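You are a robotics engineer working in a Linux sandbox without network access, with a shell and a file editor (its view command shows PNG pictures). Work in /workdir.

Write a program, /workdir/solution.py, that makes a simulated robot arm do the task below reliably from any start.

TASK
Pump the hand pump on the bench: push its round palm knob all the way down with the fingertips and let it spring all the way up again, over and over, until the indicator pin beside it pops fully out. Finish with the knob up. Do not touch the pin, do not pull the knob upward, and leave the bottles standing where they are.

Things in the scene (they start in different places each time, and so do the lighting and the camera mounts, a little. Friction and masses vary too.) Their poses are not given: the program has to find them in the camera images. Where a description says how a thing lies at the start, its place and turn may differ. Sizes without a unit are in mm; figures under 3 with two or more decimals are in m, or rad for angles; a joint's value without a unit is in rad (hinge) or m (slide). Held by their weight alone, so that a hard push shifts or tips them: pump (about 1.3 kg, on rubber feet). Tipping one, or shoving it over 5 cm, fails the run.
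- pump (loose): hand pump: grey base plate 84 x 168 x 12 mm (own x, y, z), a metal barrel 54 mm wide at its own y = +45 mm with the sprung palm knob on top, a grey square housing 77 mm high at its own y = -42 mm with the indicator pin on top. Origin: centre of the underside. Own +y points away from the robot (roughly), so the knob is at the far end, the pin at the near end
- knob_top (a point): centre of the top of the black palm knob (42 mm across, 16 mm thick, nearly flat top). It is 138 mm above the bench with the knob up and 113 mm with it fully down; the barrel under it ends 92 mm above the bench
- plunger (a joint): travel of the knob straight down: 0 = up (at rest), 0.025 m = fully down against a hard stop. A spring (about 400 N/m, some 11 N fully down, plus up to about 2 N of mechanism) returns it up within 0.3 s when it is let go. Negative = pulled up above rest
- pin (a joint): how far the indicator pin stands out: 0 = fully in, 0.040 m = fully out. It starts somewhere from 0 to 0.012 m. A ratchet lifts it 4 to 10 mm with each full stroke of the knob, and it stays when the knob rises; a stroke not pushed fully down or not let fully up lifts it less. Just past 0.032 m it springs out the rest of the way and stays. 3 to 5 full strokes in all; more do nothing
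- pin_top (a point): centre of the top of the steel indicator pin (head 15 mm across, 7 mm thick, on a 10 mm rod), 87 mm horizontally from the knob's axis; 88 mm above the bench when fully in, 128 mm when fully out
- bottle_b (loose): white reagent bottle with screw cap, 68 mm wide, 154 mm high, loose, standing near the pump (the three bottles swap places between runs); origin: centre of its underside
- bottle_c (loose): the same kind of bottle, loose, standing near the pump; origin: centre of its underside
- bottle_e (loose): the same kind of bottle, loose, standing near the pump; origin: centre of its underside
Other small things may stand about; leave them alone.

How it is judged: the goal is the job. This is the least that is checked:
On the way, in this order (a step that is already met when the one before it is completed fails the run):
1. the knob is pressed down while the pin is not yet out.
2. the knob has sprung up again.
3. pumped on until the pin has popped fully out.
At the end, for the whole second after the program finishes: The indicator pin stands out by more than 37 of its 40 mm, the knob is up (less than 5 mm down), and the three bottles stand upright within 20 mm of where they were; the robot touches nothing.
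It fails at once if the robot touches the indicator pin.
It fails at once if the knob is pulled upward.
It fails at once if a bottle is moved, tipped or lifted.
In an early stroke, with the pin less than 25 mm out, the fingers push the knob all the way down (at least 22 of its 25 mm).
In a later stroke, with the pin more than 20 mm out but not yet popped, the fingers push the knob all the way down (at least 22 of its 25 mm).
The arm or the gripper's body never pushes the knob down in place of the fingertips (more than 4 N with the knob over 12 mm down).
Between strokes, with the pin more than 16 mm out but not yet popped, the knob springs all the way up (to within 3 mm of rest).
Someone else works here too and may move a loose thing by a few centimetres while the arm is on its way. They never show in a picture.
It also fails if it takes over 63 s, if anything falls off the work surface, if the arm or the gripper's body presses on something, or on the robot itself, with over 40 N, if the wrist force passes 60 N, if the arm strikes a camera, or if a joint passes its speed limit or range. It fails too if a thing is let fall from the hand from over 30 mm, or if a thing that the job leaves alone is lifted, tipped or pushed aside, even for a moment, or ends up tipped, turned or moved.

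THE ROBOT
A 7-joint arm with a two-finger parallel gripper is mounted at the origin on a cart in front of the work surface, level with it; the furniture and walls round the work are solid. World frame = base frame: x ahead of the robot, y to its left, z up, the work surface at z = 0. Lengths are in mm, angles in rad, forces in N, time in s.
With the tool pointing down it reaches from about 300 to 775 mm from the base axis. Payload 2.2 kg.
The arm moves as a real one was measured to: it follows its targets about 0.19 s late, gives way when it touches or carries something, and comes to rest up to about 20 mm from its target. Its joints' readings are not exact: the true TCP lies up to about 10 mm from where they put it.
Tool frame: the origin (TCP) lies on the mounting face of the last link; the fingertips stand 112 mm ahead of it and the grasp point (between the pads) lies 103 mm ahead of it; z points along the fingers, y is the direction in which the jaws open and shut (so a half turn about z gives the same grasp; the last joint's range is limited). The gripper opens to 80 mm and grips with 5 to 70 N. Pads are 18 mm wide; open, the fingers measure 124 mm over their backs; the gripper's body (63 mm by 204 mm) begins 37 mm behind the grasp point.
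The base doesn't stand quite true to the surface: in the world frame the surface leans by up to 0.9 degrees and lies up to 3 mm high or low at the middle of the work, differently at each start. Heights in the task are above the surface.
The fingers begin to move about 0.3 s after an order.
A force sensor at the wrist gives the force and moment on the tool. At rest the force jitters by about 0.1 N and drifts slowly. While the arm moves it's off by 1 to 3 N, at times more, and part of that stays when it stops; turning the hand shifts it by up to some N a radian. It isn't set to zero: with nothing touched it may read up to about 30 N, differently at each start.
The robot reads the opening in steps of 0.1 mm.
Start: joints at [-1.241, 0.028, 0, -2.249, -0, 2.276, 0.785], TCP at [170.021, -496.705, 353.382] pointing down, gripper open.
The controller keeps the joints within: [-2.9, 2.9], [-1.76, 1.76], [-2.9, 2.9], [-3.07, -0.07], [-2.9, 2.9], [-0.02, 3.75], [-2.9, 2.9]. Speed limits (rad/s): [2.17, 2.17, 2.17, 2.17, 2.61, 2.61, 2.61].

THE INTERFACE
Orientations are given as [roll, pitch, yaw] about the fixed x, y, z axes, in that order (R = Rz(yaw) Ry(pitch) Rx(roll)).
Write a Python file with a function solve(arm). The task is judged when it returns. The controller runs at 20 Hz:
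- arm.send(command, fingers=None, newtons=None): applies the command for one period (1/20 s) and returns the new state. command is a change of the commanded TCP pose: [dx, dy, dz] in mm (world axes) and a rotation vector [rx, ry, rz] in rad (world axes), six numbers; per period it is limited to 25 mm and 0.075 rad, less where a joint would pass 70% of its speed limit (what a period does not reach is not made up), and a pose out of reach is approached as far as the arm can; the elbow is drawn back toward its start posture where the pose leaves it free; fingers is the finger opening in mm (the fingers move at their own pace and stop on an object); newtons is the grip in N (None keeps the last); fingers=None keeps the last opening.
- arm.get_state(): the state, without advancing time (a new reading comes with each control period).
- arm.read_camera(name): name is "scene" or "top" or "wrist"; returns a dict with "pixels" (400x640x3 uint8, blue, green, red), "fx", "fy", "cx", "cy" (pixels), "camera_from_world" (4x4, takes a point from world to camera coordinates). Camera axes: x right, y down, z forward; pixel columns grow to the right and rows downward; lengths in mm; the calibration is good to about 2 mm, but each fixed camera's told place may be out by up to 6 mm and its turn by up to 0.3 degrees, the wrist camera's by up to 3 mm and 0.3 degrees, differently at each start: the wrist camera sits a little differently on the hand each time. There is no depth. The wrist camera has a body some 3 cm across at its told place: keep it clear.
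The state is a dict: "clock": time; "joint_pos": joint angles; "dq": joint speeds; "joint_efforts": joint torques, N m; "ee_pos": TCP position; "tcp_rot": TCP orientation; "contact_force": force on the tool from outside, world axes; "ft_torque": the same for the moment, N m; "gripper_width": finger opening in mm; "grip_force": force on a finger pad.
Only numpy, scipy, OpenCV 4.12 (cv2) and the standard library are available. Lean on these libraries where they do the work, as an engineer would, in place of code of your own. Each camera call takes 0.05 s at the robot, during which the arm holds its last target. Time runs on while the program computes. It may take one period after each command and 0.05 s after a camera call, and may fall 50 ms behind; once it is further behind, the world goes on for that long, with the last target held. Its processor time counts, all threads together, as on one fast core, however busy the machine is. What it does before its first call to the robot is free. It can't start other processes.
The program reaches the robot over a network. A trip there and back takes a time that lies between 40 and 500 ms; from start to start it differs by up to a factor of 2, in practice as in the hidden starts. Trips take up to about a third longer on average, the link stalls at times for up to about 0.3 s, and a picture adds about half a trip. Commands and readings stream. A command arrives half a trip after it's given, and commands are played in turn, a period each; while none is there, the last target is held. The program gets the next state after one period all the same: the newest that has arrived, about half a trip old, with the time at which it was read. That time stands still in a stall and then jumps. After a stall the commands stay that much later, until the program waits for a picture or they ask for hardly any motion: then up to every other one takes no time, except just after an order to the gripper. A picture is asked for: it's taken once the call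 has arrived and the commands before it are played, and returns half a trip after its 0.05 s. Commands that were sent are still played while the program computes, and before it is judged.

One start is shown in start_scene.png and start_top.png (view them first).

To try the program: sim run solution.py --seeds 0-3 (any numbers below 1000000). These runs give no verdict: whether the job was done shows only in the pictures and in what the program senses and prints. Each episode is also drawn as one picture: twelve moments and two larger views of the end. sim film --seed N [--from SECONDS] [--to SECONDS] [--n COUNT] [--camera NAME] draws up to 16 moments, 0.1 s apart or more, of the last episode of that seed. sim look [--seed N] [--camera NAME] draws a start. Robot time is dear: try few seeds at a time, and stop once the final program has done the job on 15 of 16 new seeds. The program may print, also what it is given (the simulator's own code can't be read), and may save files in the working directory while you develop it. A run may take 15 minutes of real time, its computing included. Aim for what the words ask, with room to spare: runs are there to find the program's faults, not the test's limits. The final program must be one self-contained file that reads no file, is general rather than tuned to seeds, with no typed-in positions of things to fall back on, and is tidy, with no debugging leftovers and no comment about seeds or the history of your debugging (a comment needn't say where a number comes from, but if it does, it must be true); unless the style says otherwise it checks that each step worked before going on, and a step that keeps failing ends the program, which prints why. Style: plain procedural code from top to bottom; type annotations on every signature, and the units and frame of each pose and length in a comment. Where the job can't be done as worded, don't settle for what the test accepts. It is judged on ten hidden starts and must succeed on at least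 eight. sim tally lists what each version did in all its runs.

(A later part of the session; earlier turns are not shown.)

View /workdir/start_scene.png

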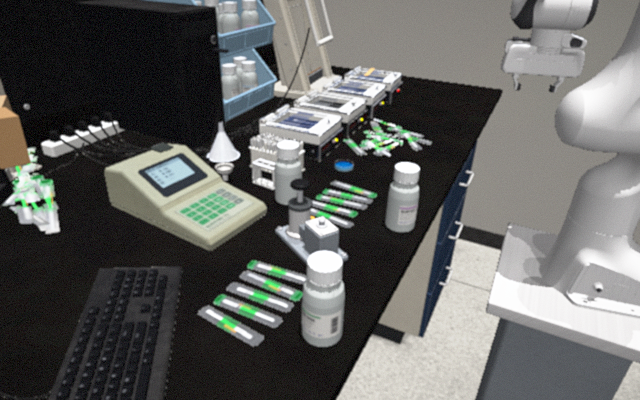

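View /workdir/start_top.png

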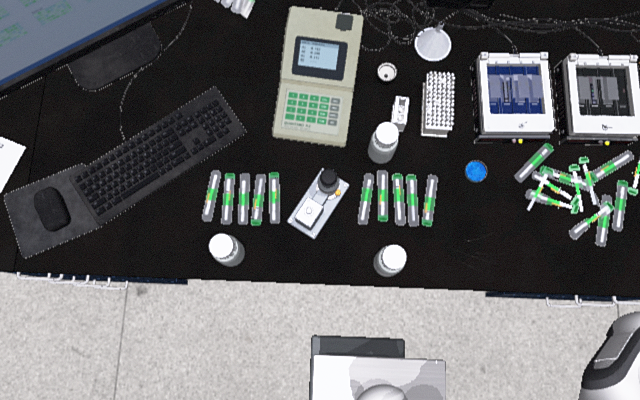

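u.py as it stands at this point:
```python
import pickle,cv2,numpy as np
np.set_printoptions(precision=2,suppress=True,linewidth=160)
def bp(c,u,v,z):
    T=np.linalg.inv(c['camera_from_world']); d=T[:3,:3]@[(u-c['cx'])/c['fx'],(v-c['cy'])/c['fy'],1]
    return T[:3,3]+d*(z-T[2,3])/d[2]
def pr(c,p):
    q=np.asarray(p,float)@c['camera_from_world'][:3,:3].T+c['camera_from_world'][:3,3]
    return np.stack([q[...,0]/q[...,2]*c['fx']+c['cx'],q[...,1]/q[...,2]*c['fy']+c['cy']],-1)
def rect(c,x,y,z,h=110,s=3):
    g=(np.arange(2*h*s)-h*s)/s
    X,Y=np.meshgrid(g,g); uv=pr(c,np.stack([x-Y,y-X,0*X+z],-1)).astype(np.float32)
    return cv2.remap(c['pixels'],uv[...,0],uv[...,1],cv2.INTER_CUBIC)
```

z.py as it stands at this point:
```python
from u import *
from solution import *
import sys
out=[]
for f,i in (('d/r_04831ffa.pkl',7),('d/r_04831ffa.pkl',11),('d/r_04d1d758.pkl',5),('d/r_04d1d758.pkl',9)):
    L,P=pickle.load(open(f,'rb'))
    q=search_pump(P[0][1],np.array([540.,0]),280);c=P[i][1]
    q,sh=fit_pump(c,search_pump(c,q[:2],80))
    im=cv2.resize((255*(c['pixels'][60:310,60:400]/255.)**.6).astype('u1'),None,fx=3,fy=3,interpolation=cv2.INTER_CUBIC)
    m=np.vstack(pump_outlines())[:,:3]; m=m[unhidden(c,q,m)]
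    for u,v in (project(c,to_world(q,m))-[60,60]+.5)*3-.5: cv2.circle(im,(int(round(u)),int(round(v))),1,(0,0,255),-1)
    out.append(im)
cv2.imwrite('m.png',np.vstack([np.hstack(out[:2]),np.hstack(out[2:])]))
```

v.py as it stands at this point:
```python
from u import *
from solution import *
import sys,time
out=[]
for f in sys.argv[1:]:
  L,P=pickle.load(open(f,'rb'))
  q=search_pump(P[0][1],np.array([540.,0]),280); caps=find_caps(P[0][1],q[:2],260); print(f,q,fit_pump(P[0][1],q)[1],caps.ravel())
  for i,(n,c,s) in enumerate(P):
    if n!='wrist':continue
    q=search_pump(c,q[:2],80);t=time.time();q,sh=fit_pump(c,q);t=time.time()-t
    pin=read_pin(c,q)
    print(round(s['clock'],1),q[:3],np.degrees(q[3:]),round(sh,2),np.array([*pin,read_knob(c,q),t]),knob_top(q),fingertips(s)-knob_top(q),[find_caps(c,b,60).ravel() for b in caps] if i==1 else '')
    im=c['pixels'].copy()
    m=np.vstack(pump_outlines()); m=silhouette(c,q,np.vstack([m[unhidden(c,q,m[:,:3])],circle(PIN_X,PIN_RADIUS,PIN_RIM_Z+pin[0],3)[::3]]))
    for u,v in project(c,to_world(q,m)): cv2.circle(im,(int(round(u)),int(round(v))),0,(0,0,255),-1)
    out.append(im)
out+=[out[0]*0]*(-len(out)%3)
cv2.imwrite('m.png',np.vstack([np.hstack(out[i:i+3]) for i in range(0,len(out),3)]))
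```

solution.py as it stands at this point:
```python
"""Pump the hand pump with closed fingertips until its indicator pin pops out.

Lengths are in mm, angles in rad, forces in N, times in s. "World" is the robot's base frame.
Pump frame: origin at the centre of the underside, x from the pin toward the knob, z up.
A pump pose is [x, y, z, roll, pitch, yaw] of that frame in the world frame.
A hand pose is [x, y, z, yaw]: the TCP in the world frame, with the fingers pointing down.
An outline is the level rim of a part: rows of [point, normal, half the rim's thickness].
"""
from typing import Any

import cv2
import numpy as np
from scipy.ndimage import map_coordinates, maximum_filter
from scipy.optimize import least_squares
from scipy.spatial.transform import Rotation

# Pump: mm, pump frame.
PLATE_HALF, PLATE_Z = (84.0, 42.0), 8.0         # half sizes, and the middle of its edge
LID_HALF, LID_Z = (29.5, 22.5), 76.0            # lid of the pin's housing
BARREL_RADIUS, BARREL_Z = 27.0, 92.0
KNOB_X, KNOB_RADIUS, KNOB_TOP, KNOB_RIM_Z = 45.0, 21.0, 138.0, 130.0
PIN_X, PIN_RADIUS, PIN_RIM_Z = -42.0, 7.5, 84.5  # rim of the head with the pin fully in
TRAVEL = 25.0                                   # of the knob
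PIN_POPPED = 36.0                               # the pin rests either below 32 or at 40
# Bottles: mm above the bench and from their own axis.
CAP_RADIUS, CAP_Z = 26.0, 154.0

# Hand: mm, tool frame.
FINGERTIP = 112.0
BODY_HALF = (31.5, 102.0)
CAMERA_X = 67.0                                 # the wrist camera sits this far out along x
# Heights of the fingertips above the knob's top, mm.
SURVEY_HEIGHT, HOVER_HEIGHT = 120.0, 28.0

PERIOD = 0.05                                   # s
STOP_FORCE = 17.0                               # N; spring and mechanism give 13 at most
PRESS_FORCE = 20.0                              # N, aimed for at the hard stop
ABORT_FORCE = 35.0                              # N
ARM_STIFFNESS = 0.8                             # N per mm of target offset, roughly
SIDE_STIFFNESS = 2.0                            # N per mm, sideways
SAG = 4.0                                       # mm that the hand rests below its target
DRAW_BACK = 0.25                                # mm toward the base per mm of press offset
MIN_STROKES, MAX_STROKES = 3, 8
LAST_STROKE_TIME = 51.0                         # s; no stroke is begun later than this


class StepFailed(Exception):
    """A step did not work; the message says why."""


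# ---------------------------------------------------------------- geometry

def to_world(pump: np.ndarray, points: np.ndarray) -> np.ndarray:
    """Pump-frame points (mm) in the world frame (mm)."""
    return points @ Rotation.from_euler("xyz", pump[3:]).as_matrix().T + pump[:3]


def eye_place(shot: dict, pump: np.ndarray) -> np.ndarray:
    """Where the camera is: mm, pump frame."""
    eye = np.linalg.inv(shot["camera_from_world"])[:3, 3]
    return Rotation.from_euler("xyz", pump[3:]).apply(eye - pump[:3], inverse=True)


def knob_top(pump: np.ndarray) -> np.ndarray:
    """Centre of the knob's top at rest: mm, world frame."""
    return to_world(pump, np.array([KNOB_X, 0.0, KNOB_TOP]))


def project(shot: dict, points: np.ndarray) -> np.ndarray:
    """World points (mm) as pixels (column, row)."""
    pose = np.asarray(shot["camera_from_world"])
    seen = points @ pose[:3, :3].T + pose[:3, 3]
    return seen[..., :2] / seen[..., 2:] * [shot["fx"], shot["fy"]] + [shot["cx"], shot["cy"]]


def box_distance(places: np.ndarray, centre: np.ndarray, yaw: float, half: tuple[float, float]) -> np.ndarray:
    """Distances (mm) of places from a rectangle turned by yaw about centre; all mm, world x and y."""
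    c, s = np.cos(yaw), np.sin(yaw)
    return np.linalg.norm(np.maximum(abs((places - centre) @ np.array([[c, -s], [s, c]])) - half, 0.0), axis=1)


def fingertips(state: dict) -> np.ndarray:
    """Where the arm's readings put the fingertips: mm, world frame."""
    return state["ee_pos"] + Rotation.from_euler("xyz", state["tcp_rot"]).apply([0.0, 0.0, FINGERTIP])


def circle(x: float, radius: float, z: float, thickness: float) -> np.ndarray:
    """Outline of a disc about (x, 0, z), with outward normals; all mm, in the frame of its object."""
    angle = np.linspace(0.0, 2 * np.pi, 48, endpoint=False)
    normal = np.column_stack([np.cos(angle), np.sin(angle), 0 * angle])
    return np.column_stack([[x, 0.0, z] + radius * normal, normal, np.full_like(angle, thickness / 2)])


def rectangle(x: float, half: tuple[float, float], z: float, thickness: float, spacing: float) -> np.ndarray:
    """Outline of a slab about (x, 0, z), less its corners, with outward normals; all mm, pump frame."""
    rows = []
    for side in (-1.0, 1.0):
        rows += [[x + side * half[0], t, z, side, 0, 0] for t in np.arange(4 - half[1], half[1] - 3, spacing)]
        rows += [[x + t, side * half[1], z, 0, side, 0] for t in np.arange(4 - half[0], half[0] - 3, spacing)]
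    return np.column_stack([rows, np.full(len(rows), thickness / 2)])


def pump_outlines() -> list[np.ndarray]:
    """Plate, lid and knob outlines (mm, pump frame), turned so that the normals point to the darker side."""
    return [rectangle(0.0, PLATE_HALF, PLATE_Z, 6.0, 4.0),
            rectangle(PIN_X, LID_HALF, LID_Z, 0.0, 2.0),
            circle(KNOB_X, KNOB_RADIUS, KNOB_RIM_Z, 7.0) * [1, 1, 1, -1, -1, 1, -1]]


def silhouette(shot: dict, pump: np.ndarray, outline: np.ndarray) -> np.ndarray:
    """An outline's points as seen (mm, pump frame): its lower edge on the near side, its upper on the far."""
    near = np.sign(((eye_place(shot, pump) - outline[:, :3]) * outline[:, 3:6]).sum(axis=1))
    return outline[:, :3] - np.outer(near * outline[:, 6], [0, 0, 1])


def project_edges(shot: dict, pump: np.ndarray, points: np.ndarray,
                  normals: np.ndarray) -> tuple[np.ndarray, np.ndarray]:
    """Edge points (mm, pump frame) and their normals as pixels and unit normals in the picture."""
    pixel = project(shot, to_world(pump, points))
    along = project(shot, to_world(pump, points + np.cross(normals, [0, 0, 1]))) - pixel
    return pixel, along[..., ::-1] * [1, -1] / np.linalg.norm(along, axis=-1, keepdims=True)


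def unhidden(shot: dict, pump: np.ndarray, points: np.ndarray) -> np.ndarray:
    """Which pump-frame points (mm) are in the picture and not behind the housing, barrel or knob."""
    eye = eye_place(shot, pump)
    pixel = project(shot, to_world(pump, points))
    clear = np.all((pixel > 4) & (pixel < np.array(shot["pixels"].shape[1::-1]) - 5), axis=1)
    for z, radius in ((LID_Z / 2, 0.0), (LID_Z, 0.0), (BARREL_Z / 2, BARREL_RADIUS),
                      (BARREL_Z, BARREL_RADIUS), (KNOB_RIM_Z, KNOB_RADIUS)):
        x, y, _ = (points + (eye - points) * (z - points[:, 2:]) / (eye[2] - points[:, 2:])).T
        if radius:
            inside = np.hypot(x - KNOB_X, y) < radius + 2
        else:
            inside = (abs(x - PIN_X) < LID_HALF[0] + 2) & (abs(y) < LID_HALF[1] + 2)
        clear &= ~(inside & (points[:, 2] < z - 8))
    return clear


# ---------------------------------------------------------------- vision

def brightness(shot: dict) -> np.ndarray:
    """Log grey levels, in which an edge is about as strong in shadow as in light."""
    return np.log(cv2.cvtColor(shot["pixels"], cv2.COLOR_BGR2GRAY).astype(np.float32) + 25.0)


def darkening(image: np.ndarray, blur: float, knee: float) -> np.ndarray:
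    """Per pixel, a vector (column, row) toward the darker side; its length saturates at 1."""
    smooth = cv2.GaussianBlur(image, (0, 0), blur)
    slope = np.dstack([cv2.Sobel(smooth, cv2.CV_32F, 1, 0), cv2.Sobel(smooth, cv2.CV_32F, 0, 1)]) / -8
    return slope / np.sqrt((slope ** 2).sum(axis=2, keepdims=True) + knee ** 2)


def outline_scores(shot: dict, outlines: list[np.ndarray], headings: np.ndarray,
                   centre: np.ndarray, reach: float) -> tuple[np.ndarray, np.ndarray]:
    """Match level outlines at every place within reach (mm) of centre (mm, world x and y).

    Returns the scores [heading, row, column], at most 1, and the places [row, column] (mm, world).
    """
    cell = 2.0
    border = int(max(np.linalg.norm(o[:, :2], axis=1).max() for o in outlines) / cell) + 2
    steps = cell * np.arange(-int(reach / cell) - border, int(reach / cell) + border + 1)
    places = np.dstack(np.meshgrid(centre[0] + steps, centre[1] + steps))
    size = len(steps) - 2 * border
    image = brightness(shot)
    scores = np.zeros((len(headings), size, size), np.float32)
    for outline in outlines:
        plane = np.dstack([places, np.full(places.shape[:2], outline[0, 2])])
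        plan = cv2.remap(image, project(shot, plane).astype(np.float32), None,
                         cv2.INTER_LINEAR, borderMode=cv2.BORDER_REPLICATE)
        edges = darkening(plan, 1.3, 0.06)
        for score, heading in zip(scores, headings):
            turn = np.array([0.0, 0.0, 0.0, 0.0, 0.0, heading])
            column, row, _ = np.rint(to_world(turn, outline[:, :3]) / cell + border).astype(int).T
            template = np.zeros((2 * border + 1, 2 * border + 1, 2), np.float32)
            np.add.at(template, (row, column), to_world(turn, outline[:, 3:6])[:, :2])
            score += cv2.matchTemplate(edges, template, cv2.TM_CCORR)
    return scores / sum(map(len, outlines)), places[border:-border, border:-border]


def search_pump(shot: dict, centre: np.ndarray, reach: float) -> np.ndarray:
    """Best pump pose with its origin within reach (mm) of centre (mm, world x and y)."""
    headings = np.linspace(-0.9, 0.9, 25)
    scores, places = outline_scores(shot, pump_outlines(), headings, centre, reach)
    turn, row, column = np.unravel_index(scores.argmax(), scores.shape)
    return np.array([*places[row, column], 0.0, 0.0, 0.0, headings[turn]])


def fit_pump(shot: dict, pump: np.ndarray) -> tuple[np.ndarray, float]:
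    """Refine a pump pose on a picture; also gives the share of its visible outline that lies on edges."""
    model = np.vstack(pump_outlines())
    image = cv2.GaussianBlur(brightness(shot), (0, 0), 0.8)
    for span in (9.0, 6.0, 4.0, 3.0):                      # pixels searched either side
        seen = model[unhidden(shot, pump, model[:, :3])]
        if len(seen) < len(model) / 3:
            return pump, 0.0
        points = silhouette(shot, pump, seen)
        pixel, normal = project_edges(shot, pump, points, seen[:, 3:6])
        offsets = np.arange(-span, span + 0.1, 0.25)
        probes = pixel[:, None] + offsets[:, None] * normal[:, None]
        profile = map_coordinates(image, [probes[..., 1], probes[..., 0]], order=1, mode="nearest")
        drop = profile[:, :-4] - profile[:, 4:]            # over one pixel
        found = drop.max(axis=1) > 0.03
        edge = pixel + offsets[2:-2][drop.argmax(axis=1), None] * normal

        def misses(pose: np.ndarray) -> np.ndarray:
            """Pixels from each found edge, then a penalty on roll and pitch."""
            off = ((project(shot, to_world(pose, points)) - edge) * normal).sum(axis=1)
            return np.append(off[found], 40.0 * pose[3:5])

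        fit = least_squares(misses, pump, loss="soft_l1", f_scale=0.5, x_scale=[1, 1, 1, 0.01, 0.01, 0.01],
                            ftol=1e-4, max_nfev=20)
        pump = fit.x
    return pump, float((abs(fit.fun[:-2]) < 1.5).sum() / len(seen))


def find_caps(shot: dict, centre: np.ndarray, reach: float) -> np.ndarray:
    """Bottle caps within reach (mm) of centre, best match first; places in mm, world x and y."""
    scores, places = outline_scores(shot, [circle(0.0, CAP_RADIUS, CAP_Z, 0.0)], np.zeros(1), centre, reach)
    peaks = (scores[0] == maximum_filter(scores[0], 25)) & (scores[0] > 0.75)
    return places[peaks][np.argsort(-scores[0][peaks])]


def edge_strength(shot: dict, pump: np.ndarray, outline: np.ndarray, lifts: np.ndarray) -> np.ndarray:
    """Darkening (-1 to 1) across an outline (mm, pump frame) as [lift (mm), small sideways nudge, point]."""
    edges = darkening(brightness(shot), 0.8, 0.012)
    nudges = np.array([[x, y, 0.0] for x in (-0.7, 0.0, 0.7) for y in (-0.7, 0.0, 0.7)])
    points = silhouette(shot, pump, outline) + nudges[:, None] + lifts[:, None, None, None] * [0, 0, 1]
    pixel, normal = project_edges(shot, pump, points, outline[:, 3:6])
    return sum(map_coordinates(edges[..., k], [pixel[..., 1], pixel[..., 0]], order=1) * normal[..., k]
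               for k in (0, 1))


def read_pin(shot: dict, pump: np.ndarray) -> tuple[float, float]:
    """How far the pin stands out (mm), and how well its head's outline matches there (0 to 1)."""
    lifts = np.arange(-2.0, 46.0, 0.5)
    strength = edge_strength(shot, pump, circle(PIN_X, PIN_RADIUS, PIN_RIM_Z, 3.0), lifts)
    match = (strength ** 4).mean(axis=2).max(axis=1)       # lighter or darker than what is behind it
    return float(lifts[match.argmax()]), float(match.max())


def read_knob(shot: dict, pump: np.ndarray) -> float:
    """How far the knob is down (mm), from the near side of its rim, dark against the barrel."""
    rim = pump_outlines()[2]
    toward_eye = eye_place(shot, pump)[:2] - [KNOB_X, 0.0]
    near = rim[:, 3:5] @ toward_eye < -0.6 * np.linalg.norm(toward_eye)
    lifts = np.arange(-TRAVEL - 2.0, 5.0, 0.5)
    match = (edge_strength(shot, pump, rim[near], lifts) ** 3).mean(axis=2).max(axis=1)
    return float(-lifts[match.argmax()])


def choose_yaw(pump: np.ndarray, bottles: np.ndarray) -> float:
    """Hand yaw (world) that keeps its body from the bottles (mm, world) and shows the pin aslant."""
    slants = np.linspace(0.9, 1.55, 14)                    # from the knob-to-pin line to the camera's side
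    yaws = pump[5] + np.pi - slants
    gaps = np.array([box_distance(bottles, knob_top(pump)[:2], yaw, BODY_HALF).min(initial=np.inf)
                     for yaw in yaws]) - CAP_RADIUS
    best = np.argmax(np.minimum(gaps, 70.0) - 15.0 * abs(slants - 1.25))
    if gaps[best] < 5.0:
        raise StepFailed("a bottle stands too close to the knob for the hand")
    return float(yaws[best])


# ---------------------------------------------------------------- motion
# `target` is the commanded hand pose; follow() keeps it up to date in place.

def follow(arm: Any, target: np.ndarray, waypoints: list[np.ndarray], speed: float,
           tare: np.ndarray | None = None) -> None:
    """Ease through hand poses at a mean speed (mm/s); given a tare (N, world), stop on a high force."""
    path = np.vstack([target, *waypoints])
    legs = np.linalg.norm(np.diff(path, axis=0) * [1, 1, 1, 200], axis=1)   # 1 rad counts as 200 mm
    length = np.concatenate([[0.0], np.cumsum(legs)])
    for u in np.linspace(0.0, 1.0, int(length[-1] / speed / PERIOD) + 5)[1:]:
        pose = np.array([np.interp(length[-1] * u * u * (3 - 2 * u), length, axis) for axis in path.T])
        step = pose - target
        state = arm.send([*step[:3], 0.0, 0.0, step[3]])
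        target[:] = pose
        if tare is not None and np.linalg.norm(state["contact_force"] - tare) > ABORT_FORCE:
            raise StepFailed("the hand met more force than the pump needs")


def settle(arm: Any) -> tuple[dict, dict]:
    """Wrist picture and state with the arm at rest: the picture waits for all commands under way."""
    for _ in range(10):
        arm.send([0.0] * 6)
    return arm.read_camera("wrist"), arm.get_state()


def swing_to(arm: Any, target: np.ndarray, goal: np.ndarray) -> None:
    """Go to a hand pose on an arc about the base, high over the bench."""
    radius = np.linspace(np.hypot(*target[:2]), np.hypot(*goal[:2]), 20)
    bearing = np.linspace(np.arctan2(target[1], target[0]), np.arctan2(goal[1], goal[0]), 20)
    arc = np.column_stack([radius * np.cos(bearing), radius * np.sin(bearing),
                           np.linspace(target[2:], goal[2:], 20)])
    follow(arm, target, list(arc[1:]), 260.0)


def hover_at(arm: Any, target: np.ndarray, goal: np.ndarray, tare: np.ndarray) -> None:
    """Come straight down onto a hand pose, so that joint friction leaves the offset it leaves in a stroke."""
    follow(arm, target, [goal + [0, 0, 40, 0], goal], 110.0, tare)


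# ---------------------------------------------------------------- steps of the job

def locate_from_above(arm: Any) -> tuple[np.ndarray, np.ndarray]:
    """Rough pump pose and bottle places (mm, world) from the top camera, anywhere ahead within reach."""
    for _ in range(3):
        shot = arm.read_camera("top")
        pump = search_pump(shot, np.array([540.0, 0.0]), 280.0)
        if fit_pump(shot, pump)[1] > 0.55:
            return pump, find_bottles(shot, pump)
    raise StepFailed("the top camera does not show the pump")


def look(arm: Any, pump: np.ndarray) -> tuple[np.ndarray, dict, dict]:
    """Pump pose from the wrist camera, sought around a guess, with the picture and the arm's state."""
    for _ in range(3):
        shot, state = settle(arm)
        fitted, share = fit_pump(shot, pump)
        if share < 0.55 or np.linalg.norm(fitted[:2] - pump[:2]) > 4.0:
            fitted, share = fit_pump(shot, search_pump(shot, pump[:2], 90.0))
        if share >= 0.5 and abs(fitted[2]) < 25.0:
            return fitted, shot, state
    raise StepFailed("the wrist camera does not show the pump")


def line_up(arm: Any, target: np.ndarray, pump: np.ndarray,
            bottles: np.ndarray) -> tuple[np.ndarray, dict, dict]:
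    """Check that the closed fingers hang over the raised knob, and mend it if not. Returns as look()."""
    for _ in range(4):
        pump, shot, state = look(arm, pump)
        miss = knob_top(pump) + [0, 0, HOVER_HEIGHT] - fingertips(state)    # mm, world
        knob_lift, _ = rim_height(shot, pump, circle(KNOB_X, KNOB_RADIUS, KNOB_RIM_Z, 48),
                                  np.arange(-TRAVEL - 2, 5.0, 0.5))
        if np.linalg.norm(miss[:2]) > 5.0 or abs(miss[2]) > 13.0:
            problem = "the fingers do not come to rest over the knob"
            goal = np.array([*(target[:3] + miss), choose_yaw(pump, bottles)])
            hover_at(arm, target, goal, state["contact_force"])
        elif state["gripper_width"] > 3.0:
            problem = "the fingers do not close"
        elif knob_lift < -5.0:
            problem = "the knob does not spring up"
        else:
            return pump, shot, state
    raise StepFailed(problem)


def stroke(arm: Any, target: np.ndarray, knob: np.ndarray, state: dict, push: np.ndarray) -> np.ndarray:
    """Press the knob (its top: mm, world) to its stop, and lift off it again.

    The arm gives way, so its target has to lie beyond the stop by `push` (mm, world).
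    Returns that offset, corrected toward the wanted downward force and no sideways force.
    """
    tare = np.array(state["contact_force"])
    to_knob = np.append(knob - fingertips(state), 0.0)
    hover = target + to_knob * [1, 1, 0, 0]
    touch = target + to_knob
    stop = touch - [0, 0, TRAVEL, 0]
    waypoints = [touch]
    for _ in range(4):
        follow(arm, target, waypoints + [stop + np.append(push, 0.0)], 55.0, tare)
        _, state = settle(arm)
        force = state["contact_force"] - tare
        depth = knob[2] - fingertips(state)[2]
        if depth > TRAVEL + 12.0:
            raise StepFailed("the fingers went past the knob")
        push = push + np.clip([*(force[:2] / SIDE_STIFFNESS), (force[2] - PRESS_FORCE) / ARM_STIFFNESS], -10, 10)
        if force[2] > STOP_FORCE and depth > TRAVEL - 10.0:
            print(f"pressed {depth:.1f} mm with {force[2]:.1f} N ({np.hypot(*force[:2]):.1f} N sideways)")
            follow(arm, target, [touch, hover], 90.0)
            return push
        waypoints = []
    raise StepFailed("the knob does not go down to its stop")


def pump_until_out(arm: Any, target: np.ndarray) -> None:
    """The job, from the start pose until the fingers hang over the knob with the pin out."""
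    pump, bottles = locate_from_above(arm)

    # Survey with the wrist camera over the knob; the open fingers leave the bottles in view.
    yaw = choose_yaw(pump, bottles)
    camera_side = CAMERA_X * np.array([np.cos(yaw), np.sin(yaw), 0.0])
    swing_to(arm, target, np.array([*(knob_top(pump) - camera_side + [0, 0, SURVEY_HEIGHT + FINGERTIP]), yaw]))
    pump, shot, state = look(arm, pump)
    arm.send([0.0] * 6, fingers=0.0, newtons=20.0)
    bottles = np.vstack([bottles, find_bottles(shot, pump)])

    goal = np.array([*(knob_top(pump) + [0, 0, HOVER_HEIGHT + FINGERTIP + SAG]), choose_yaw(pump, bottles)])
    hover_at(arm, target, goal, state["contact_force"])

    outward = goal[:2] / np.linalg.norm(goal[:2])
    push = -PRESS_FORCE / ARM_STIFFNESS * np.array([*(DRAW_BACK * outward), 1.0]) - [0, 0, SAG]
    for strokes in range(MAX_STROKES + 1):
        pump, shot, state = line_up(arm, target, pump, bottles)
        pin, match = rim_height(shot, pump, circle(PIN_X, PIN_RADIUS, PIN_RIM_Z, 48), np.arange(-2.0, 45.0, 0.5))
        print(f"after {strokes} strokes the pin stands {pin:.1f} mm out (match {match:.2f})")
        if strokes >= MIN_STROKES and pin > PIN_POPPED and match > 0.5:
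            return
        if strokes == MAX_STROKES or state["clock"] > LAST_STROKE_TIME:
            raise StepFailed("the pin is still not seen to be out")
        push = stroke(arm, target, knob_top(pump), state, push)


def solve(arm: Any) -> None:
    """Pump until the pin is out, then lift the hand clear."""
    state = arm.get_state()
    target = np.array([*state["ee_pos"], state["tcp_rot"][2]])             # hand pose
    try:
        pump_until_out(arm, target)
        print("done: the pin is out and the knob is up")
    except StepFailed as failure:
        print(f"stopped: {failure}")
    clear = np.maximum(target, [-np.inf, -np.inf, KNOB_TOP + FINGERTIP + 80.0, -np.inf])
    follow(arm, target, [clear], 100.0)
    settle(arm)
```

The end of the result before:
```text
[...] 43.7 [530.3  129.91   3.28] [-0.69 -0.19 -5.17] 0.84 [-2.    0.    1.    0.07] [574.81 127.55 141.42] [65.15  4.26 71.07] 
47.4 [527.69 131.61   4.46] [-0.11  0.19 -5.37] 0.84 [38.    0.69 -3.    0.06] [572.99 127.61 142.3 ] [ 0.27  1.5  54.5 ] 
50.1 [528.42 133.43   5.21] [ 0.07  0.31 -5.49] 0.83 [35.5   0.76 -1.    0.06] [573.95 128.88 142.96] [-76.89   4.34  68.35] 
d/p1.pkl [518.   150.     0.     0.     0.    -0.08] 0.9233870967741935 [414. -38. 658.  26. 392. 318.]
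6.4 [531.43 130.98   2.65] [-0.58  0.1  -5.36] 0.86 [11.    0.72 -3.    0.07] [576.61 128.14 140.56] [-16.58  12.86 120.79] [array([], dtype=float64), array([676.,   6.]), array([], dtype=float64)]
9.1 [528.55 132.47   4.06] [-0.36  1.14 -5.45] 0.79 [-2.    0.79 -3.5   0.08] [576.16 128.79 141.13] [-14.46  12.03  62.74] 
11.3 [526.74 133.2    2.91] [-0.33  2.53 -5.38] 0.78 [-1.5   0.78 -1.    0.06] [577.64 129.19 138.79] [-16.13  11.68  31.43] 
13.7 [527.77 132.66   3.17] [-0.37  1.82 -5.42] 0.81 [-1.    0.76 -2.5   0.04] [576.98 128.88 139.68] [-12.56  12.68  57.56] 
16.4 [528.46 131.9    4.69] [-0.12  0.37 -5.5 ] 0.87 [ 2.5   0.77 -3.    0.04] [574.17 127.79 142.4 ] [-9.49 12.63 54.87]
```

```bash
cd /workdir; cat > cal.py <<'E'
from u import *
import solution as S
from solution import *
shots=[]
for f,idx in (('d/r_04831ffa.pkl',(1,2,4,7,9,12)),('d/r_04d1d758.pkl',(1,2,5,9)),('d/p2.pkl',(1,2,12,13,14,15)),('d/p1.pkl',(1,4,5,8))):
    L,P=pickle.load(open(f,'rb')); q=search_pump(P[0][1],np.array([540.,0]),280)
    for i in idx: shots.append([P[i][1],search_pump(P[i][1],q[:2],80)])
names='px py pz pt lx ly lz lt lc kr kz kt'.split()
d0=np.array([84,42,8,6,29.5,22.5,76,0,-42,21,130,7.]); sig=np.array([1,1,2,3,2,2,1,2,.5,1,1,3])
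base=pump_outlines()
def outl(d):
    a,b,c=[o.copy() for o in base]
    a[:,:2]+=a[:,3:5]*(d[:2]-d0[:2]); a[:,2]=d[2]; a[:,6]=d[3]/2
    b[:,:2]+=b[:,3:5]*(d[4:6]-d0[4:6]); b[:,2]=d[6]; b[:,6]=d[7]/2; b[:,0]+=d[8]-d0[8]
    c[:,:2]-=c[:,3:5]*(d[9]-d0[9]); c[:,2]=d[10]; c[:,6]=-d[11]/2
    return [a,b,c]
d=d0.copy()
for it in range(3):
    S.pump_outlines=lambda: outl(d)
    obs=[]
    for sh in shots:
        c=sh[0]; sh[1],share=fit_pump(c,sh[1]); q=sh[1]; m=np.vstack(outl(d))
        vis=unhidden(c,q,m[:,:3]); px,n=project_edges(c,q,silhouette(c,q,m),m[:,3:6])
        im=cv2.GaussianBlur(brightness(c),(0,0),.8); off=np.arange(-4,4.1,.25); pb=px[:,None]+off[:,None]*n[:,None]
        pf=map_coordinates(im,[pb[...,1],pb[...,0]],order=1,mode='nearest'); dr=pf[:,:-4]-pf[:,4:]
        obs.append((vis&(dr.max(1)>.03),px+off[2:-2][dr.argmax(1),None]*n,n))
        if it==2: print(q[:3],np.degrees(q[3:]),round(share,2),read_pin(c,q),read_knob(c,q))
    def res(x):
        m=np.vstack(outl(x[:12])); r=[(x[:12]-d0)/sig*3]
        for k,(sh,(ok,e,n)) in enumerate(zip(shots,obs)):
            q=x[12+6*k:18+6*k]; r+=[((project(sh[0],to_world(q,silhouette(sh[0],sh[1],m)))-e)*n).sum(1)[ok],40*q[3:5]]
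        return np.concatenate(r)
    r=least_squares(res,np.concatenate([d]+[s[1] for s in shots]),loss='soft_l1',f_scale=.5,x_scale='jac',max_nfev=25)
    d=r.x[:12]; print(dict(zip(names,d.round(2).tolist())),np.median(abs(r.fun)))
E
python3 cal.py; python3 -c "
from u import *
from solution import *
for f in ('d/r_04831ffa.pkl','d/r_04d1d758.pkl'):
  L,P=pickle.load(open(f,'rb'))
  for i in (0,1):
    c=P[i][1];sc,pl=outline_scores(c,[circle(0,26,154,0)],np.zeros(1),np.array([520,140.]),260);sc=sc[0]
    pk=(sc==maximum_filter(sc,25))&(sc>.6)
    for p,s in zip(pl[pk],sc[pk]):
      u,v=project(c,np.array([*p,154])).astype(int); print(i,p,round(s,2),c['pixels'][min(v,399),u])
"
```

```text
{'px': 83.52, 'py': 41.65, 'pz': 7.82, 'pt': 6.06, 'lx': 28.76, 'ly': 21.92, 'lz': 75.81, 'lt': 2.71, 'lc': -41.93, 'kr': 20.38, 'kz': 132.1, 'kt': 5.06} 0.2992599122098741
{'px': 83.53, 'py': 41.66, 'pz': 7.83, 'pt': 6.01, 'lx': 28.78, 'ly': 21.91, 'lz': 75.8, 'lt': 2.69, 'lc': -41.95, 'kr': 20.43, 'kz': 132.12, 'kt': 4.85} 0.2614652315703795
[468.07 138.87   3.61] [ 0.15 -0.97 -8.22] 0.94 (7.5, 0.731692753984078) -4.0
[468.25 141.44   3.72] [ 0.14 -1.12 -8.23] 0.77 (7.5, 0.6125312871737453) -0.5
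[468.25 141.73   4.06] [ 0.1  -1.22 -8.21] 0.74 (13.5, 0.640922173028555) 1.5
[468.21 141.85   4.08] [ 0.1  -1.22 -8.15] 0.72 (23.5, 0.7004227719382228) -0.5
[468.16 141.91   4.36] [ 0.08 -1.18 -8.37] 0.69 (30.0, 0.8140633757204441) -0.5
[468.91 141.15   4.89] [ 0.15 -1.08 -8.51] 0.74 (39.0, 0.7507104080767096) -2.5
[529.35 147.01   3.88] [-1.22 -1.32 22.28] 0.96 (3.5, 0.753523624150047) -4.0
[529.37 150.29   4.25] [-0.97 -1.45 22.52] 0.91 (6.0, 0.6012328607336271) 0.5
[529.31 150.57   4.61] [-1.01 -1.43 22.63] 0.87 (11.5, 0.637451969889984) -1.5
[529.86 149.7    5.06] [-1.06 -1.48 22.51] 0.9 (11.0, 0.5590207807395039) 0.5
[530.62 131.72   5.7 ] [-0.71 -0.49 -5.23] 0.88 (2.5, 0.7876340135787165) 1.5
[530.51 132.67   5.1 ] [-0.73 -0.7  -5.11] 0.87 (7.5, 0.7683986053216367) 0.5
[530.38 131.83   5.71] [-0.71 -0.32 -5.21] 0.88 (34.0, 0.8624163722266717) 2.5
[530.66 130.04   5.32] [-0.83 -0.36 -5.18] 0.89 (-2.0, 0.0) -1.0
[528.29 131.87   5.88] [-0.52 -0.21 -5.03] 0.86 (36.0, 0.6924314996682656) -1.5
[528.35 133.57   6.1 ] [-0.42 -0.16 -5.11] 0.84 (38.0, 0.7267053815979233) 1.5
[531.52 131.07   5.28] [-0.72 -0.4  -5.31] 0.89 (13.0, 0.7613777090573626) -3.5
[530.34 132.38   6.62] [-0.66 -0.38 -5.26] 0.87 (0.5, 0.7884211587027243) 2.0
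[530.09 133.     5.58] [-0.59 -0.34 -5.26] 0.87 (2.0, 0.7783187558903274) -0.5
[528.93 132.08   5.91] [-0.55 -0.24 -5.07] 0.89 (1.5, 0.7744640592875048) -1.5
{'px': 83.54, 'py': 41.67, 'pz': 7.84, 'pt': 5.97, 'lx': 28.78, 'ly': 21.91, 'lz': 75.79, 'lt': 2.68, 'lc': -41.95, 'kr': 20.44, 'kz': 132.11, 'kt': 4.72} 0.26351835052412165
0 [478. -38.] 0.61 [36 37 37]
0 [722. -26.] 0.68 [212 215 218]
0 [406.   2.] 0.91 [252 252 252]
0 [674.  30.] 0.94 [251 251 252]
0 [620.  48.] 0.62 [110 110 108]
0 [392. 320.] 0.95 [253 253 252]
1 [682.  20.] 0.82 [252 253 254]
1 [454.  52.] 0.77 [163 171 174]
1 [620.  70.] 0.76 [130 137 138]
1 [452. 148.] 0.76 [191 194 202]
0 [390. -38.] 0.92 [255 255 255]
0 [718. -24.] 0.63 [214 213 215]
0 [668.  14.] 0.94 [253 252 252]
0 [468. 132.] 0.65 [246 238 243]
0 [382. 324.] 0.93 [255 255 255]
1 [680.   8.] 0.85 [255 255 255]
1 [636.  74.] 0.72 [124 132 132]
1 [510. 142.] 0.78 [106 106 113]
1 [562. 244.] 0.62 [26 23 28]
```

```bash
cd /workdir; python3 - <<'E'
s=open('solution.py').read()
def rep(a,b):
    global s
    assert a in s,a
    s=s.replace(a,b)
rep("(84.0, 42.0), 8.0 ","(83.5, 41.7), 8.0 ");rep("(29.5, 22.5), 76.0","(28.8, 21.9), 75.8");rep("45.0, 21.0, 138.0, 130.0","45.0, 20.4, 138.0, 132.0")
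rep("LID_Z, 0.0, 2.0","LID_Z, 2.7, 2.0");rep("KNOB_RIM_Z, 7.0","KNOB_RIM_Z, 4.7");rep("> 0.75)","> 0.8)")
open('solution.py','w').write(s)
E
cat > z.py <<'E'
from u import *
from solution import *
import sys
out=[]
for f,idx in (('d/r_04831ffa.pkl',(4,7,9,11,12)),('d/r_04d1d758.pkl',(2,5)),('d/p2.pkl',(8,12,14,15)),('d/p1.pkl',(8,))):
  L,P=pickle.load(open(f,'rb'));q0=search_pump(P[0][1],np.array([540.,0]),280)
  for i in idx:
    c=P[i][1];q,sh=fit_pump(c,search_pump(c,q0[:2],80));h,m=read_pin(c,q)
    o=project(c,to_world(q,np.array([PIN_X,0,PIN_RIM_Z+h*.7]))).astype(int)-40
    im=cv2.resize(cv2.getRectSubPix(c['pixels'],(81,81),tuple(map(float,o+40))),None,fx=6,fy=6,interpolation=cv2.INTER_CUBIC)
    pts=silhouette(c,q,np.vstack([circle(PIN_X,PIN_RADIUS,PIN_RIM_Z+h,3),circle(PIN_X,12,79,2)[::2],pump_outlines()[1]]))
    for u,v in (project(c,to_world(q,pts))-o+.5)*6-.5: cv2.circle(im,(int(round(u)),int(round(v))),1,(0,0,255),-1)
    lifts=np.arange(-2,46,.5)
    for R,col in ((7.0,(255,0,0)),(7.5,(0,255,0))):
      mt=(edge_strength(c,q,circle(PIN_X,R,PIN_RIM_Z,3),lifts)**4).mean(2).max(1)
      cv2.polylines(im,[np.c_[(lifts+2)*10,480-mt*150].astype(np.int32)],False,col,1)
    cv2.putText(im,f'{h} {m:.2f}',(5,25),0,.8,(0,200,255),2)
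    out.append(im)
cv2.imwrite('m.png',np.vstack([np.hstack(out[i:i+4]) for i in (0,4,8)]))
E
python3 z.py
```

View /workdir/m.png

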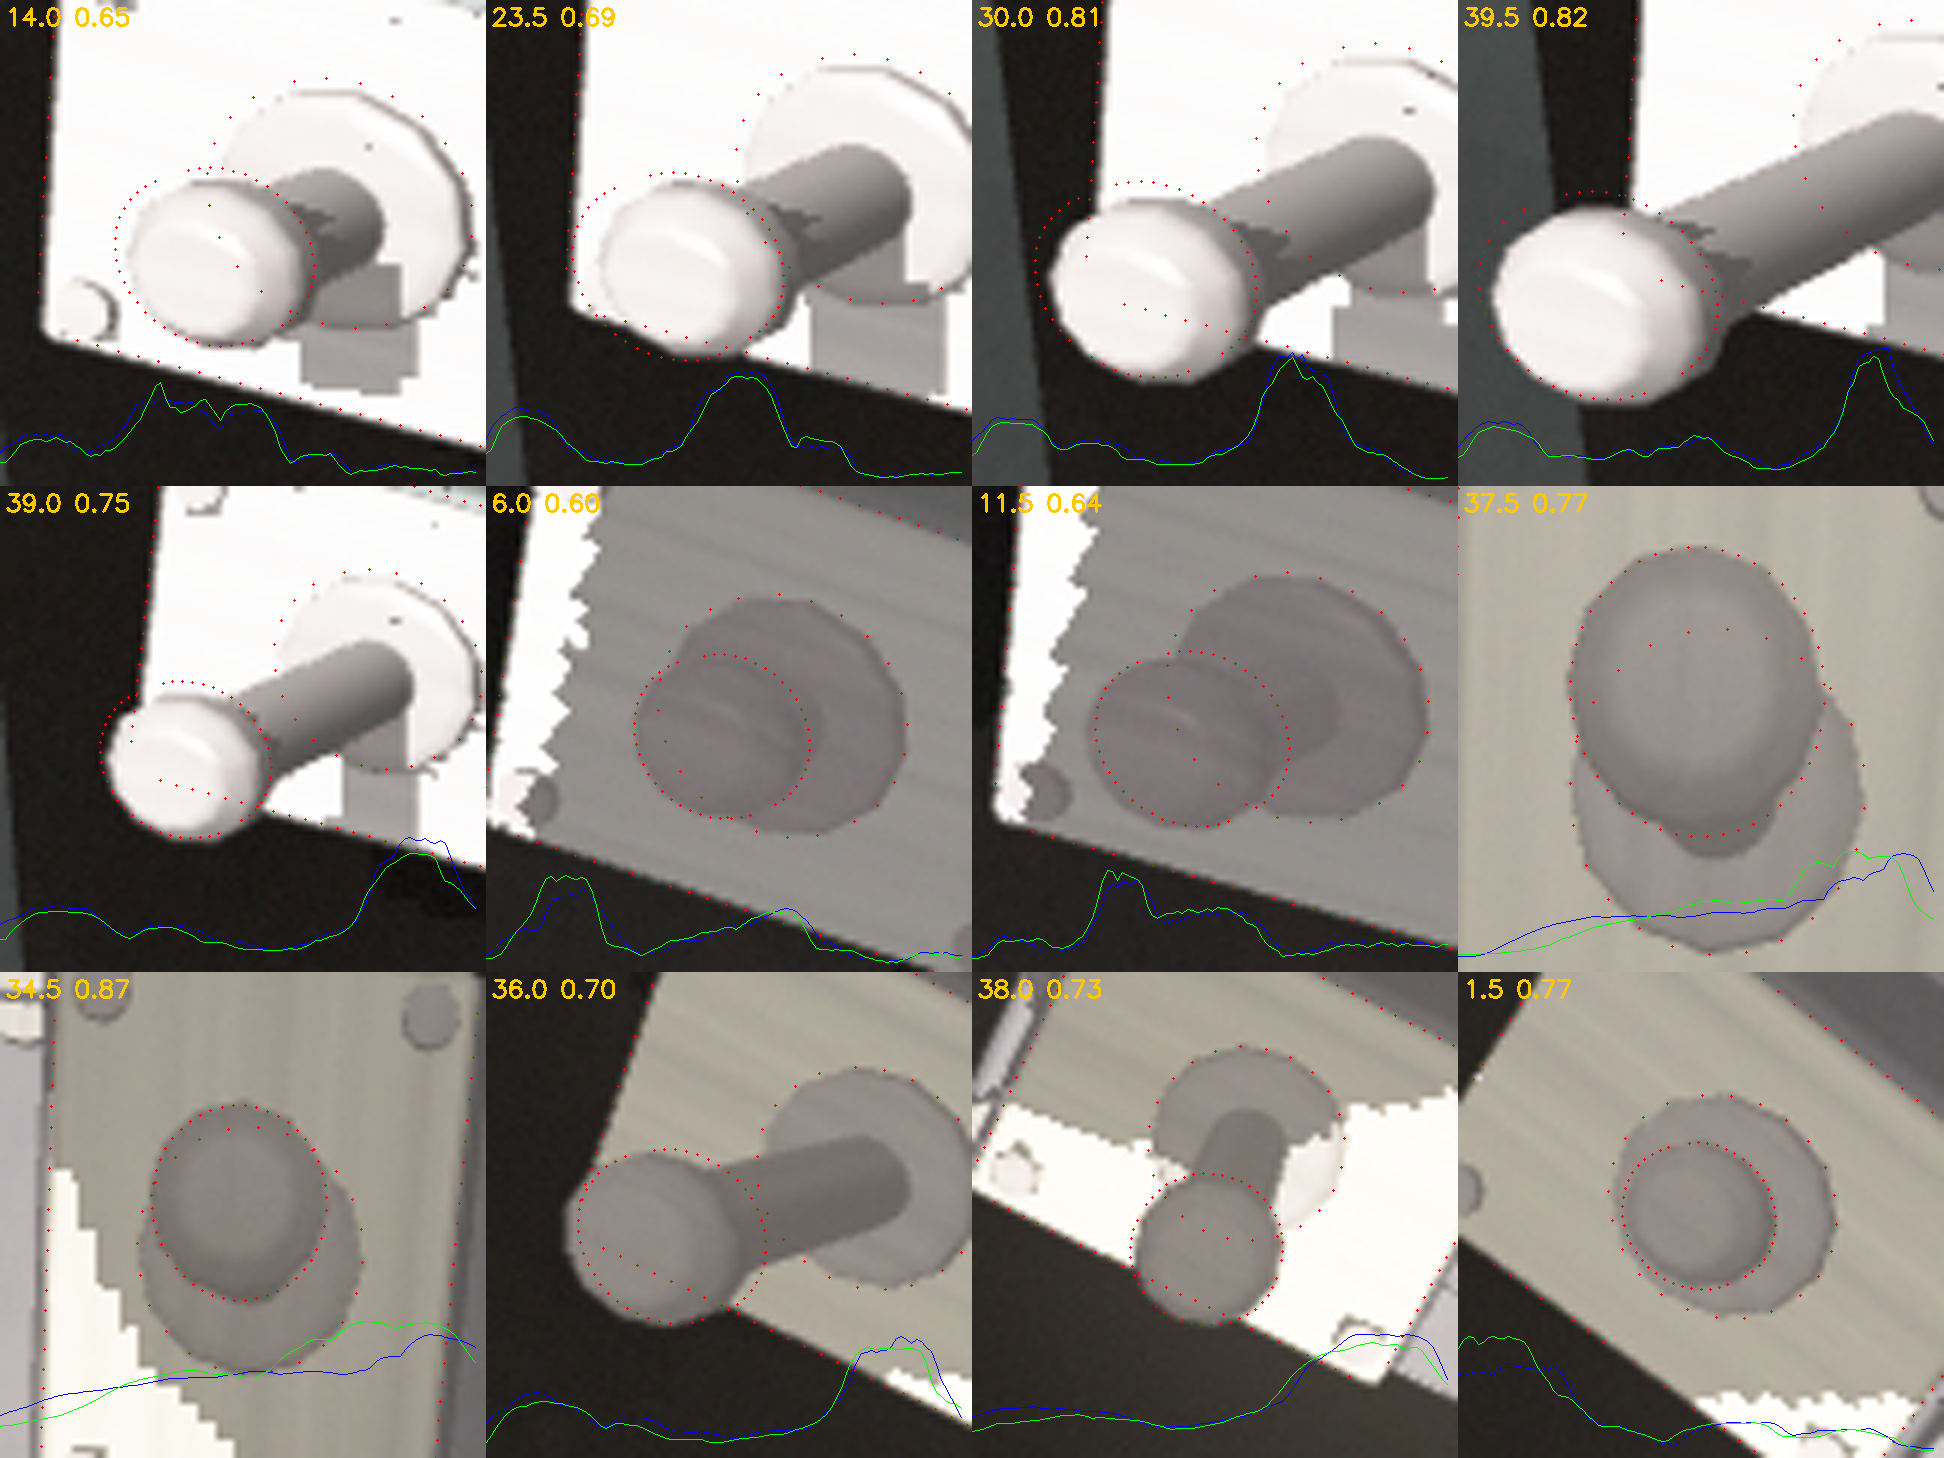

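```bash
cd /workdir; python3 - <<'E'
s=open('solution.py').read()
def rep(a,b):
    global s
    assert a in s,a
    s=s.replace(a,b)
def between(a,b,new):
    global s
    i=s.index(a);j=s.index(b,i); s=s[:i]+new+s[j:]
rep("-42.0, 7.5, 84.5","-42.0, 7.2, 84.5")
rep('''    nudges = np.array([[x, y, 0.0] for x in (-0.7, 0.0, 0.7) for y in (-0.7, 0.0, 0.7)])
''','''    sideways = np.cross(eye_place(shot, pump) - outline[:, :3].mean(axis=0), [0, 0, 1])
    nudges = np.outer(np.linspace(-1.2, 1.2, 7), sideways / np.linalg.norm(sideways))
''')
rep('''    return float(lifts[match.argmax()]), float(match.max())


def read_knob''','''    return peak(lifts, match), float(match.max())


def read_knob''')
rep("return float(-lifts[match.argmax()])","return -peak(lifts, match)")
rep("def read_pin(",'''def peak(lifts: np.ndarray, match: np.ndarray) -> float:
    """Middle (mm) of the highest peak of a match over lifts (mm)."""
    runs, _ = label(match >= match.max() - 0.1)
    return float(lifts[runs == runs[match.argmax()]].mean())


def read_pin(''')
rep("import map_coordinates,","import label, map_coordinates,")
rep("            return pump, find_bottles(shot, pump)\n","""            caps = find_caps(shot, pump[:2], 260.0)
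            return pump, caps[box_distance(caps, pump[:2], pump[5], PLATE_HALF) > 15.0]   # not the pump's lid
""")
rep("    bottles = np.vstack([bottles, find_bottles(shot, pump)])\n","""    for bottle in bottles:                                 # one may have been moved meanwhile
        caps = find_caps(shot, bottle, 60.0)
        if len(caps):
            bottle[:] = caps[0]
""")
between("        knob_lift, _ =","        if np.linalg.norm(miss","")
rep("knob_lift < -5.0","read_knob(shot, pump) > 5.0")
rep("np.linalg.norm(miss[:2]) > 5.0 or abs(miss[2]) > 13.0","np.linalg.norm(miss[:2]) > 7.0 or abs(miss[2]) > 15.0")
between("    to_knob = np.append","    stop = touch",'''    hover = target + np.append((knob - fingertips(state))[:2], [0.0, 0.0])
    touch = np.array([*hover[:2], knob[2] + FINGERTIP, hover[3]])
''')
rep("    for _ in range(4):\n        follow(arm, target, waypoints","    for _ in range(5):\n        follow(arm, target, waypoints")
between("    outward = goal","    for strokes","""    pump, shot, state = line_up(arm, target, pump, bottles)

    outward = goal[:2] / np.linalg.norm(goal[:2])
    push = -PRESS_FORCE / ARM_STIFFNESS * np.array([*(DRAW_BACK * outward), 1.0])
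    push[2] += target[2] - state["ee_pos"][2] - SAG        # allow for this arm's own sag
""")
between("    for strokes","\n\ndef solve","""    for strokes in range(1, MAX_STROKES + 1):
        push = stroke(arm, target, knob_top(pump), state, push)
        pump, shot, state = line_up(arm, target, pump, bottles)
        pin, match = read_pin(shot, pump)
        print(f"stroke {strokes}: knob up again, pin {pin:.1f} mm out (match {match:.2f})")
        if strokes >= MIN_STROKES and pin > PIN_POPPED and match > 0.5:
            return
        if state["clock"] > LAST_STROKE_TIME:
            break
    raise StepFailed("the pin is still not seen to be out")
""")
rep("    hover_at(arm, target, goal, state[\"contact_force\"])\n\n    pump,","    hover_at(arm, target, goal, state[\"contact_force\"])\n    pump,")
rep("DRAW_BACK = 0.25","DRAW_BACK = 0.45");rep("TIME = 51.0","TIME = 50.0")
open('solution.py','w').write(s)
E
python3 v.py d/r_04831ffa.pkl d/r_04d1d758.pkl d/p2.pkl | cut -c1-100;  cat solution.py wrap.txt > dev.py; sim run dev.py --seeds 3-6
```

```text
d/r_04831ffa.pkl [464.   148.     0.     0.     0.    -0.15] 0.9473684210526315 [392. 320. 674.  30.
5.1 [468.04 138.82   3.41] [ 0.12 -0.98 -8.24] 0.94 [ 5.5   0.59 11.25  0.07] [510.19 132.43 142.16]
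7.2 [468.22 141.45   3.67] [ 0.16 -1.09 -8.23] 0.77 [ 8.75  0.53 -0.25  0.06] [510.1  134.99 142.5 ]
9.6 [467.35 142.01   3.47] [-1.47 -1.16 -7.68] 0.57 [16.25  0.64 17.    0.08] [509.64 139.88 142.31]
11.4 [468.25 141.69   3.92] [ 0.11 -1.22 -8.17] 0.75 [14.5   0.58 -0.    0.07] [509.84 135.45 142.84
13.7 [467.3  141.03   3.46] [-3.43 -1.58 -5.61] 0.4 [24.75  0.37  4.75  0.07] [509.1  145.21 142.4 ]
14.7 [467.17 142.26   3.38] [-1.42 -1.42 -7.7 ] 0.62 [24.25  0.49 17.25  0.05] [508.81 140.07 142.42
16.5 [468.25 141.84   4.07] [ 0.13 -1.22 -8.15] 0.72 [23.25  0.72 -0.    0.05] [509.85 135.58 142.99
18.9 [467.6  141.35   3.83] [-3.11 -1.7  -5.77] 0.45 [1.   0.33 7.5  0.08] [509.03 144.68 142.9 ] [ 
20.8 [468.21 141.89   4.26] [ 0.1  -1.2  -8.37] 0.7 [30.    0.81 -0.25  0.07] [509.81 135.52 143.17]
23.2 [467.39 140.78   3.59] [-3.76 -1.62 -5.19] 0.41 [1.5  0.33 3.5  0.09] [509.12 146.07 142.51] [ 
25.0 [468.17 141.88   3.98] [ 0.17 -1.19 -8.35] 0.71 [39.5   0.84 -0.    0.07] [509.8  135.36 142.88
26.4 [469.01 141.14   4.93] [ 0.15 -1.13 -8.5 ] 0.74 [39.75  0.8   0.25  0.06] [510.76 134.53 143.79
d/r_04d1d758.pkl [518.   152.     0.     0.     0.     0.37] 0.9105691056910569 [668.  14. 382. 324.
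5.8 [529.4  146.98   3.76] [-1.26 -1.35 22.25] 0.96 [4.5  0.77 3.   0.06] [566.88 165.6  142.75] [ 3
8.0 [529.41 150.33   4.33] [-0.96 -1.47 22.54] 0.91 [6.5  0.55 0.75 0.06] [566.8  168.34 143.42] [ 2
9.6 [529.48 150.39   4.33] [-0.97 -1.49 22.59] 0.87 [6.5  0.55 0.75 0.06] [566.81 168.44 143.43] [ 2
12.1 [528.26 151.53   3.66] [-0.58 -1.17 22.56] 0.75 [13.5   0.54 26.25  0.07] [566.67 169.   142.54
13.9 [529.35 150.64   4.59] [-0.97 -1.46 22.68] 0.88 [13.25  0.63  0.75  0.07] [566.71 168.78 143.67
14.7 [529.34 150.62   4.56] [-0.98 -1.45 22.67] 0.85 [13.25  0.63  0.5   0.07] [566.72 168.8  143.63
15.4 [529.36 150.68   4.63] [-0.97 -1.46 22.68] 0.85 [13.25  0.63  0.5   0.07] [566.71 168.83 143.71
16.2 [529.38 150.68   4.65] [-0.98 -1.48 22.67] 0.86 [13.25  0.62  0.75  0.06] [566.68 168.82 143.75
17.5 [529.93 149.74   5.  ] [-1.04 -1.5  22.54] 0.9 [13.25  0.55  0.25  0.06] [567.2 167.9 144.1] [ 
d/p2.pkl [518.   148.     0.     0.     0.    -0.08] 0.926829268292683 [414. -38. 658.  26. 392. 318
6.4 [530.58 131.73   5.43] [-0.68 -0.44 -5.26] 0.87 [ 0.75  0.73 -0.    0.07] [574.48 129.34 143.77]
15.9 [530.7  132.63   5.06] [-0.74 -0.8  -5.12] 0.87 [9.25 0.73 0.25 0.08] [573.77 130.58 143.67] [ 
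21.8 [530.64 132.67   5.04] [-0.71 -0.77 -5.11] 0.86 [17.5   0.78  0.25  0.08] [573.77 130.54 143.62
27.6 [530.51 132.66   5.15] [-0.73 -0.67 -5.12] 0.88 [25.    0.79 -0.25  0.07] [573.89 130.53 143.66
33.3 [530.53 132.69   5.09] [-0.72 -0.65 -5.12] 0.88 [38.75  0.71 -0.25  0.08] [573.95 130.52 143.58
39.1 [530.43 132.69   4.98] [-0.72 -0.59 -5.15] 0.88 [39.25  0.72 -0.    0.07] [574.   130.5  143.42
41.5 [530.41 131.86   5.56] [-0.67 -0.32 -5.21] 0.89 [37.    0.76 -0.25  0.06] [574.6  129.46 143.8 
43.7 [530.66 130.06   5.44] [-0.85 -0.37 -5.23] 0.89 [21.75  0.    6.25  0.05] [574.78 128.08 143.71
47.4 [528.38 131.88   5.99] [-0.53 -0.26 -5.01] 0.86 [38.75  0.71  0.75  0.06] [572.69 129.27 144.19
50.1 [528.36 133.6    6.06] [-0.39 -0.14 -5.11] 0.84 [39.    0.76  0.5   0.05] [572.93 130.55 144.16
seed 3: ran (29.76 s, 0.53 s of it while the program computed)
  peaks (forces smoothed over 0.04 s; joint_speed as a share of its limit): {'wrist_N': 19.95, 'joint_speed': 0.26}
  printed:
    pressed 27.8 mm with 19.1 N (2.7 N sideways)
    stroke 1: knob up again, pin 13.2 mm out (match 0.64)
    pressed 28.3 mm with 18.6 N (1.6 N sideways)
    stroke 2: knob up again, pin 21.2 mm out (match 0.54)
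    pressed 28.3 mm with 20.0 N (2.2 N sideways)
    stroke 3: knob up again, pin 29.0 mm out (match 0.71)
    pressed 28.6 mm with 20.0 N (1.8 N sideways)
    stroke 4: knob up again, pin 39.0 mm out (match 0.75)
    done: the pin is out and the knob is up
    d/r_04d1d758.pkl
seed 4: ran (23.25 s, 0.47 s of it while the program computed)
  peaks (forces smoothed over 0.04 s; joint_speed as a share of its limit): {'wrist_N': 21.56, 'joint_speed': 0.23}
  printed:
    pressed 24.3 mm with 20.8 N (5.9 N sideways)
    stroke 1: knob up again, pin 20.2 mm out (match 0.68)
    pressed 24.2 mm with 18.5 N (0.5 N sideways)
    stroke 2: knob up again, pin 26.0 mm out (match 0.74)
    pressed 24.4 mm with 19.9 N (1.7 N sideways)
    stroke 3: knob up again, pin 39.2 mm out (match 0.81)
    done: the pin is out and the knob is up
    d/r_04574400.pkl
seed 5: ran (28.34 s, 0.58 s of it while the program computed)
  peaks (forces smoothed over 0.04 s; joint_speed as a share of its limit): {'wrist_N': 20.15, 'joint_speed': 0.25}
  printed:
    pressed 25.5 mm with 19.6 N (3.0 N sideways)
    stroke 1: knob up again, pin 13.2 mm out (match 0.75)
    pressed 25.5 mm with 19.7 N (2.0 N sideways)
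    stroke 2: knob up again, pin 21.0 mm out (match 0.68)
    pressed 25.7 mm with 18.8 N (1.3 N sideways)
    stroke 3: knob up again, pin 29.5 mm out (match 0.80)
    pressed 25.8 mm with 20.2 N (2.0 N sideways)
    stroke 4: knob up again, pin 39.5 mm out (match 0.86)
    done: the pin is out and the knob is up
    d/r_04c9a661.pkl
seed 6: ran (28.37 s, 0.46 s of it while the program computed)
  peaks (forces smoothed over 0.04 s; joint_speed as a share of its limit): {'wrist_N': 20.62, 'joint_speed': 0.27}
  printed:
    pressed 28.8 mm with 18.7 N (3.2 N sideways)
    stroke 1: knob up again, pin 9.5 mm out (match 0.69)
    pressed 28.8 mm with 19.5 N (2.3 N sideways)
    stroke 2: knob up again, pin 17.0 mm out (match 0.69)
    pressed 29.0 mm with 18.8 N (1.6 N sideways)
    stroke 3: knob up again, pin 26.0 mm out (match 0.74)
    pressed 29.1 mm with 20.4 N (2.3 N sideways)
    stroke 4: knob up again, pin 39.0 mm out (match 0.79)
    done: the pin is out and the knob is up
    d/r_04a06b67.pkl
seed 3 drawn, picture: /workdir/pics/film_9_3.png
seed 4 drawn, picture: /workdir/pics/film_9_4.png
seed 5 drawn, picture: /workdir/pics/film_9_5.png
seed 6 drawn, picture: /workdir/pics/film_9_6.png
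4 run
```

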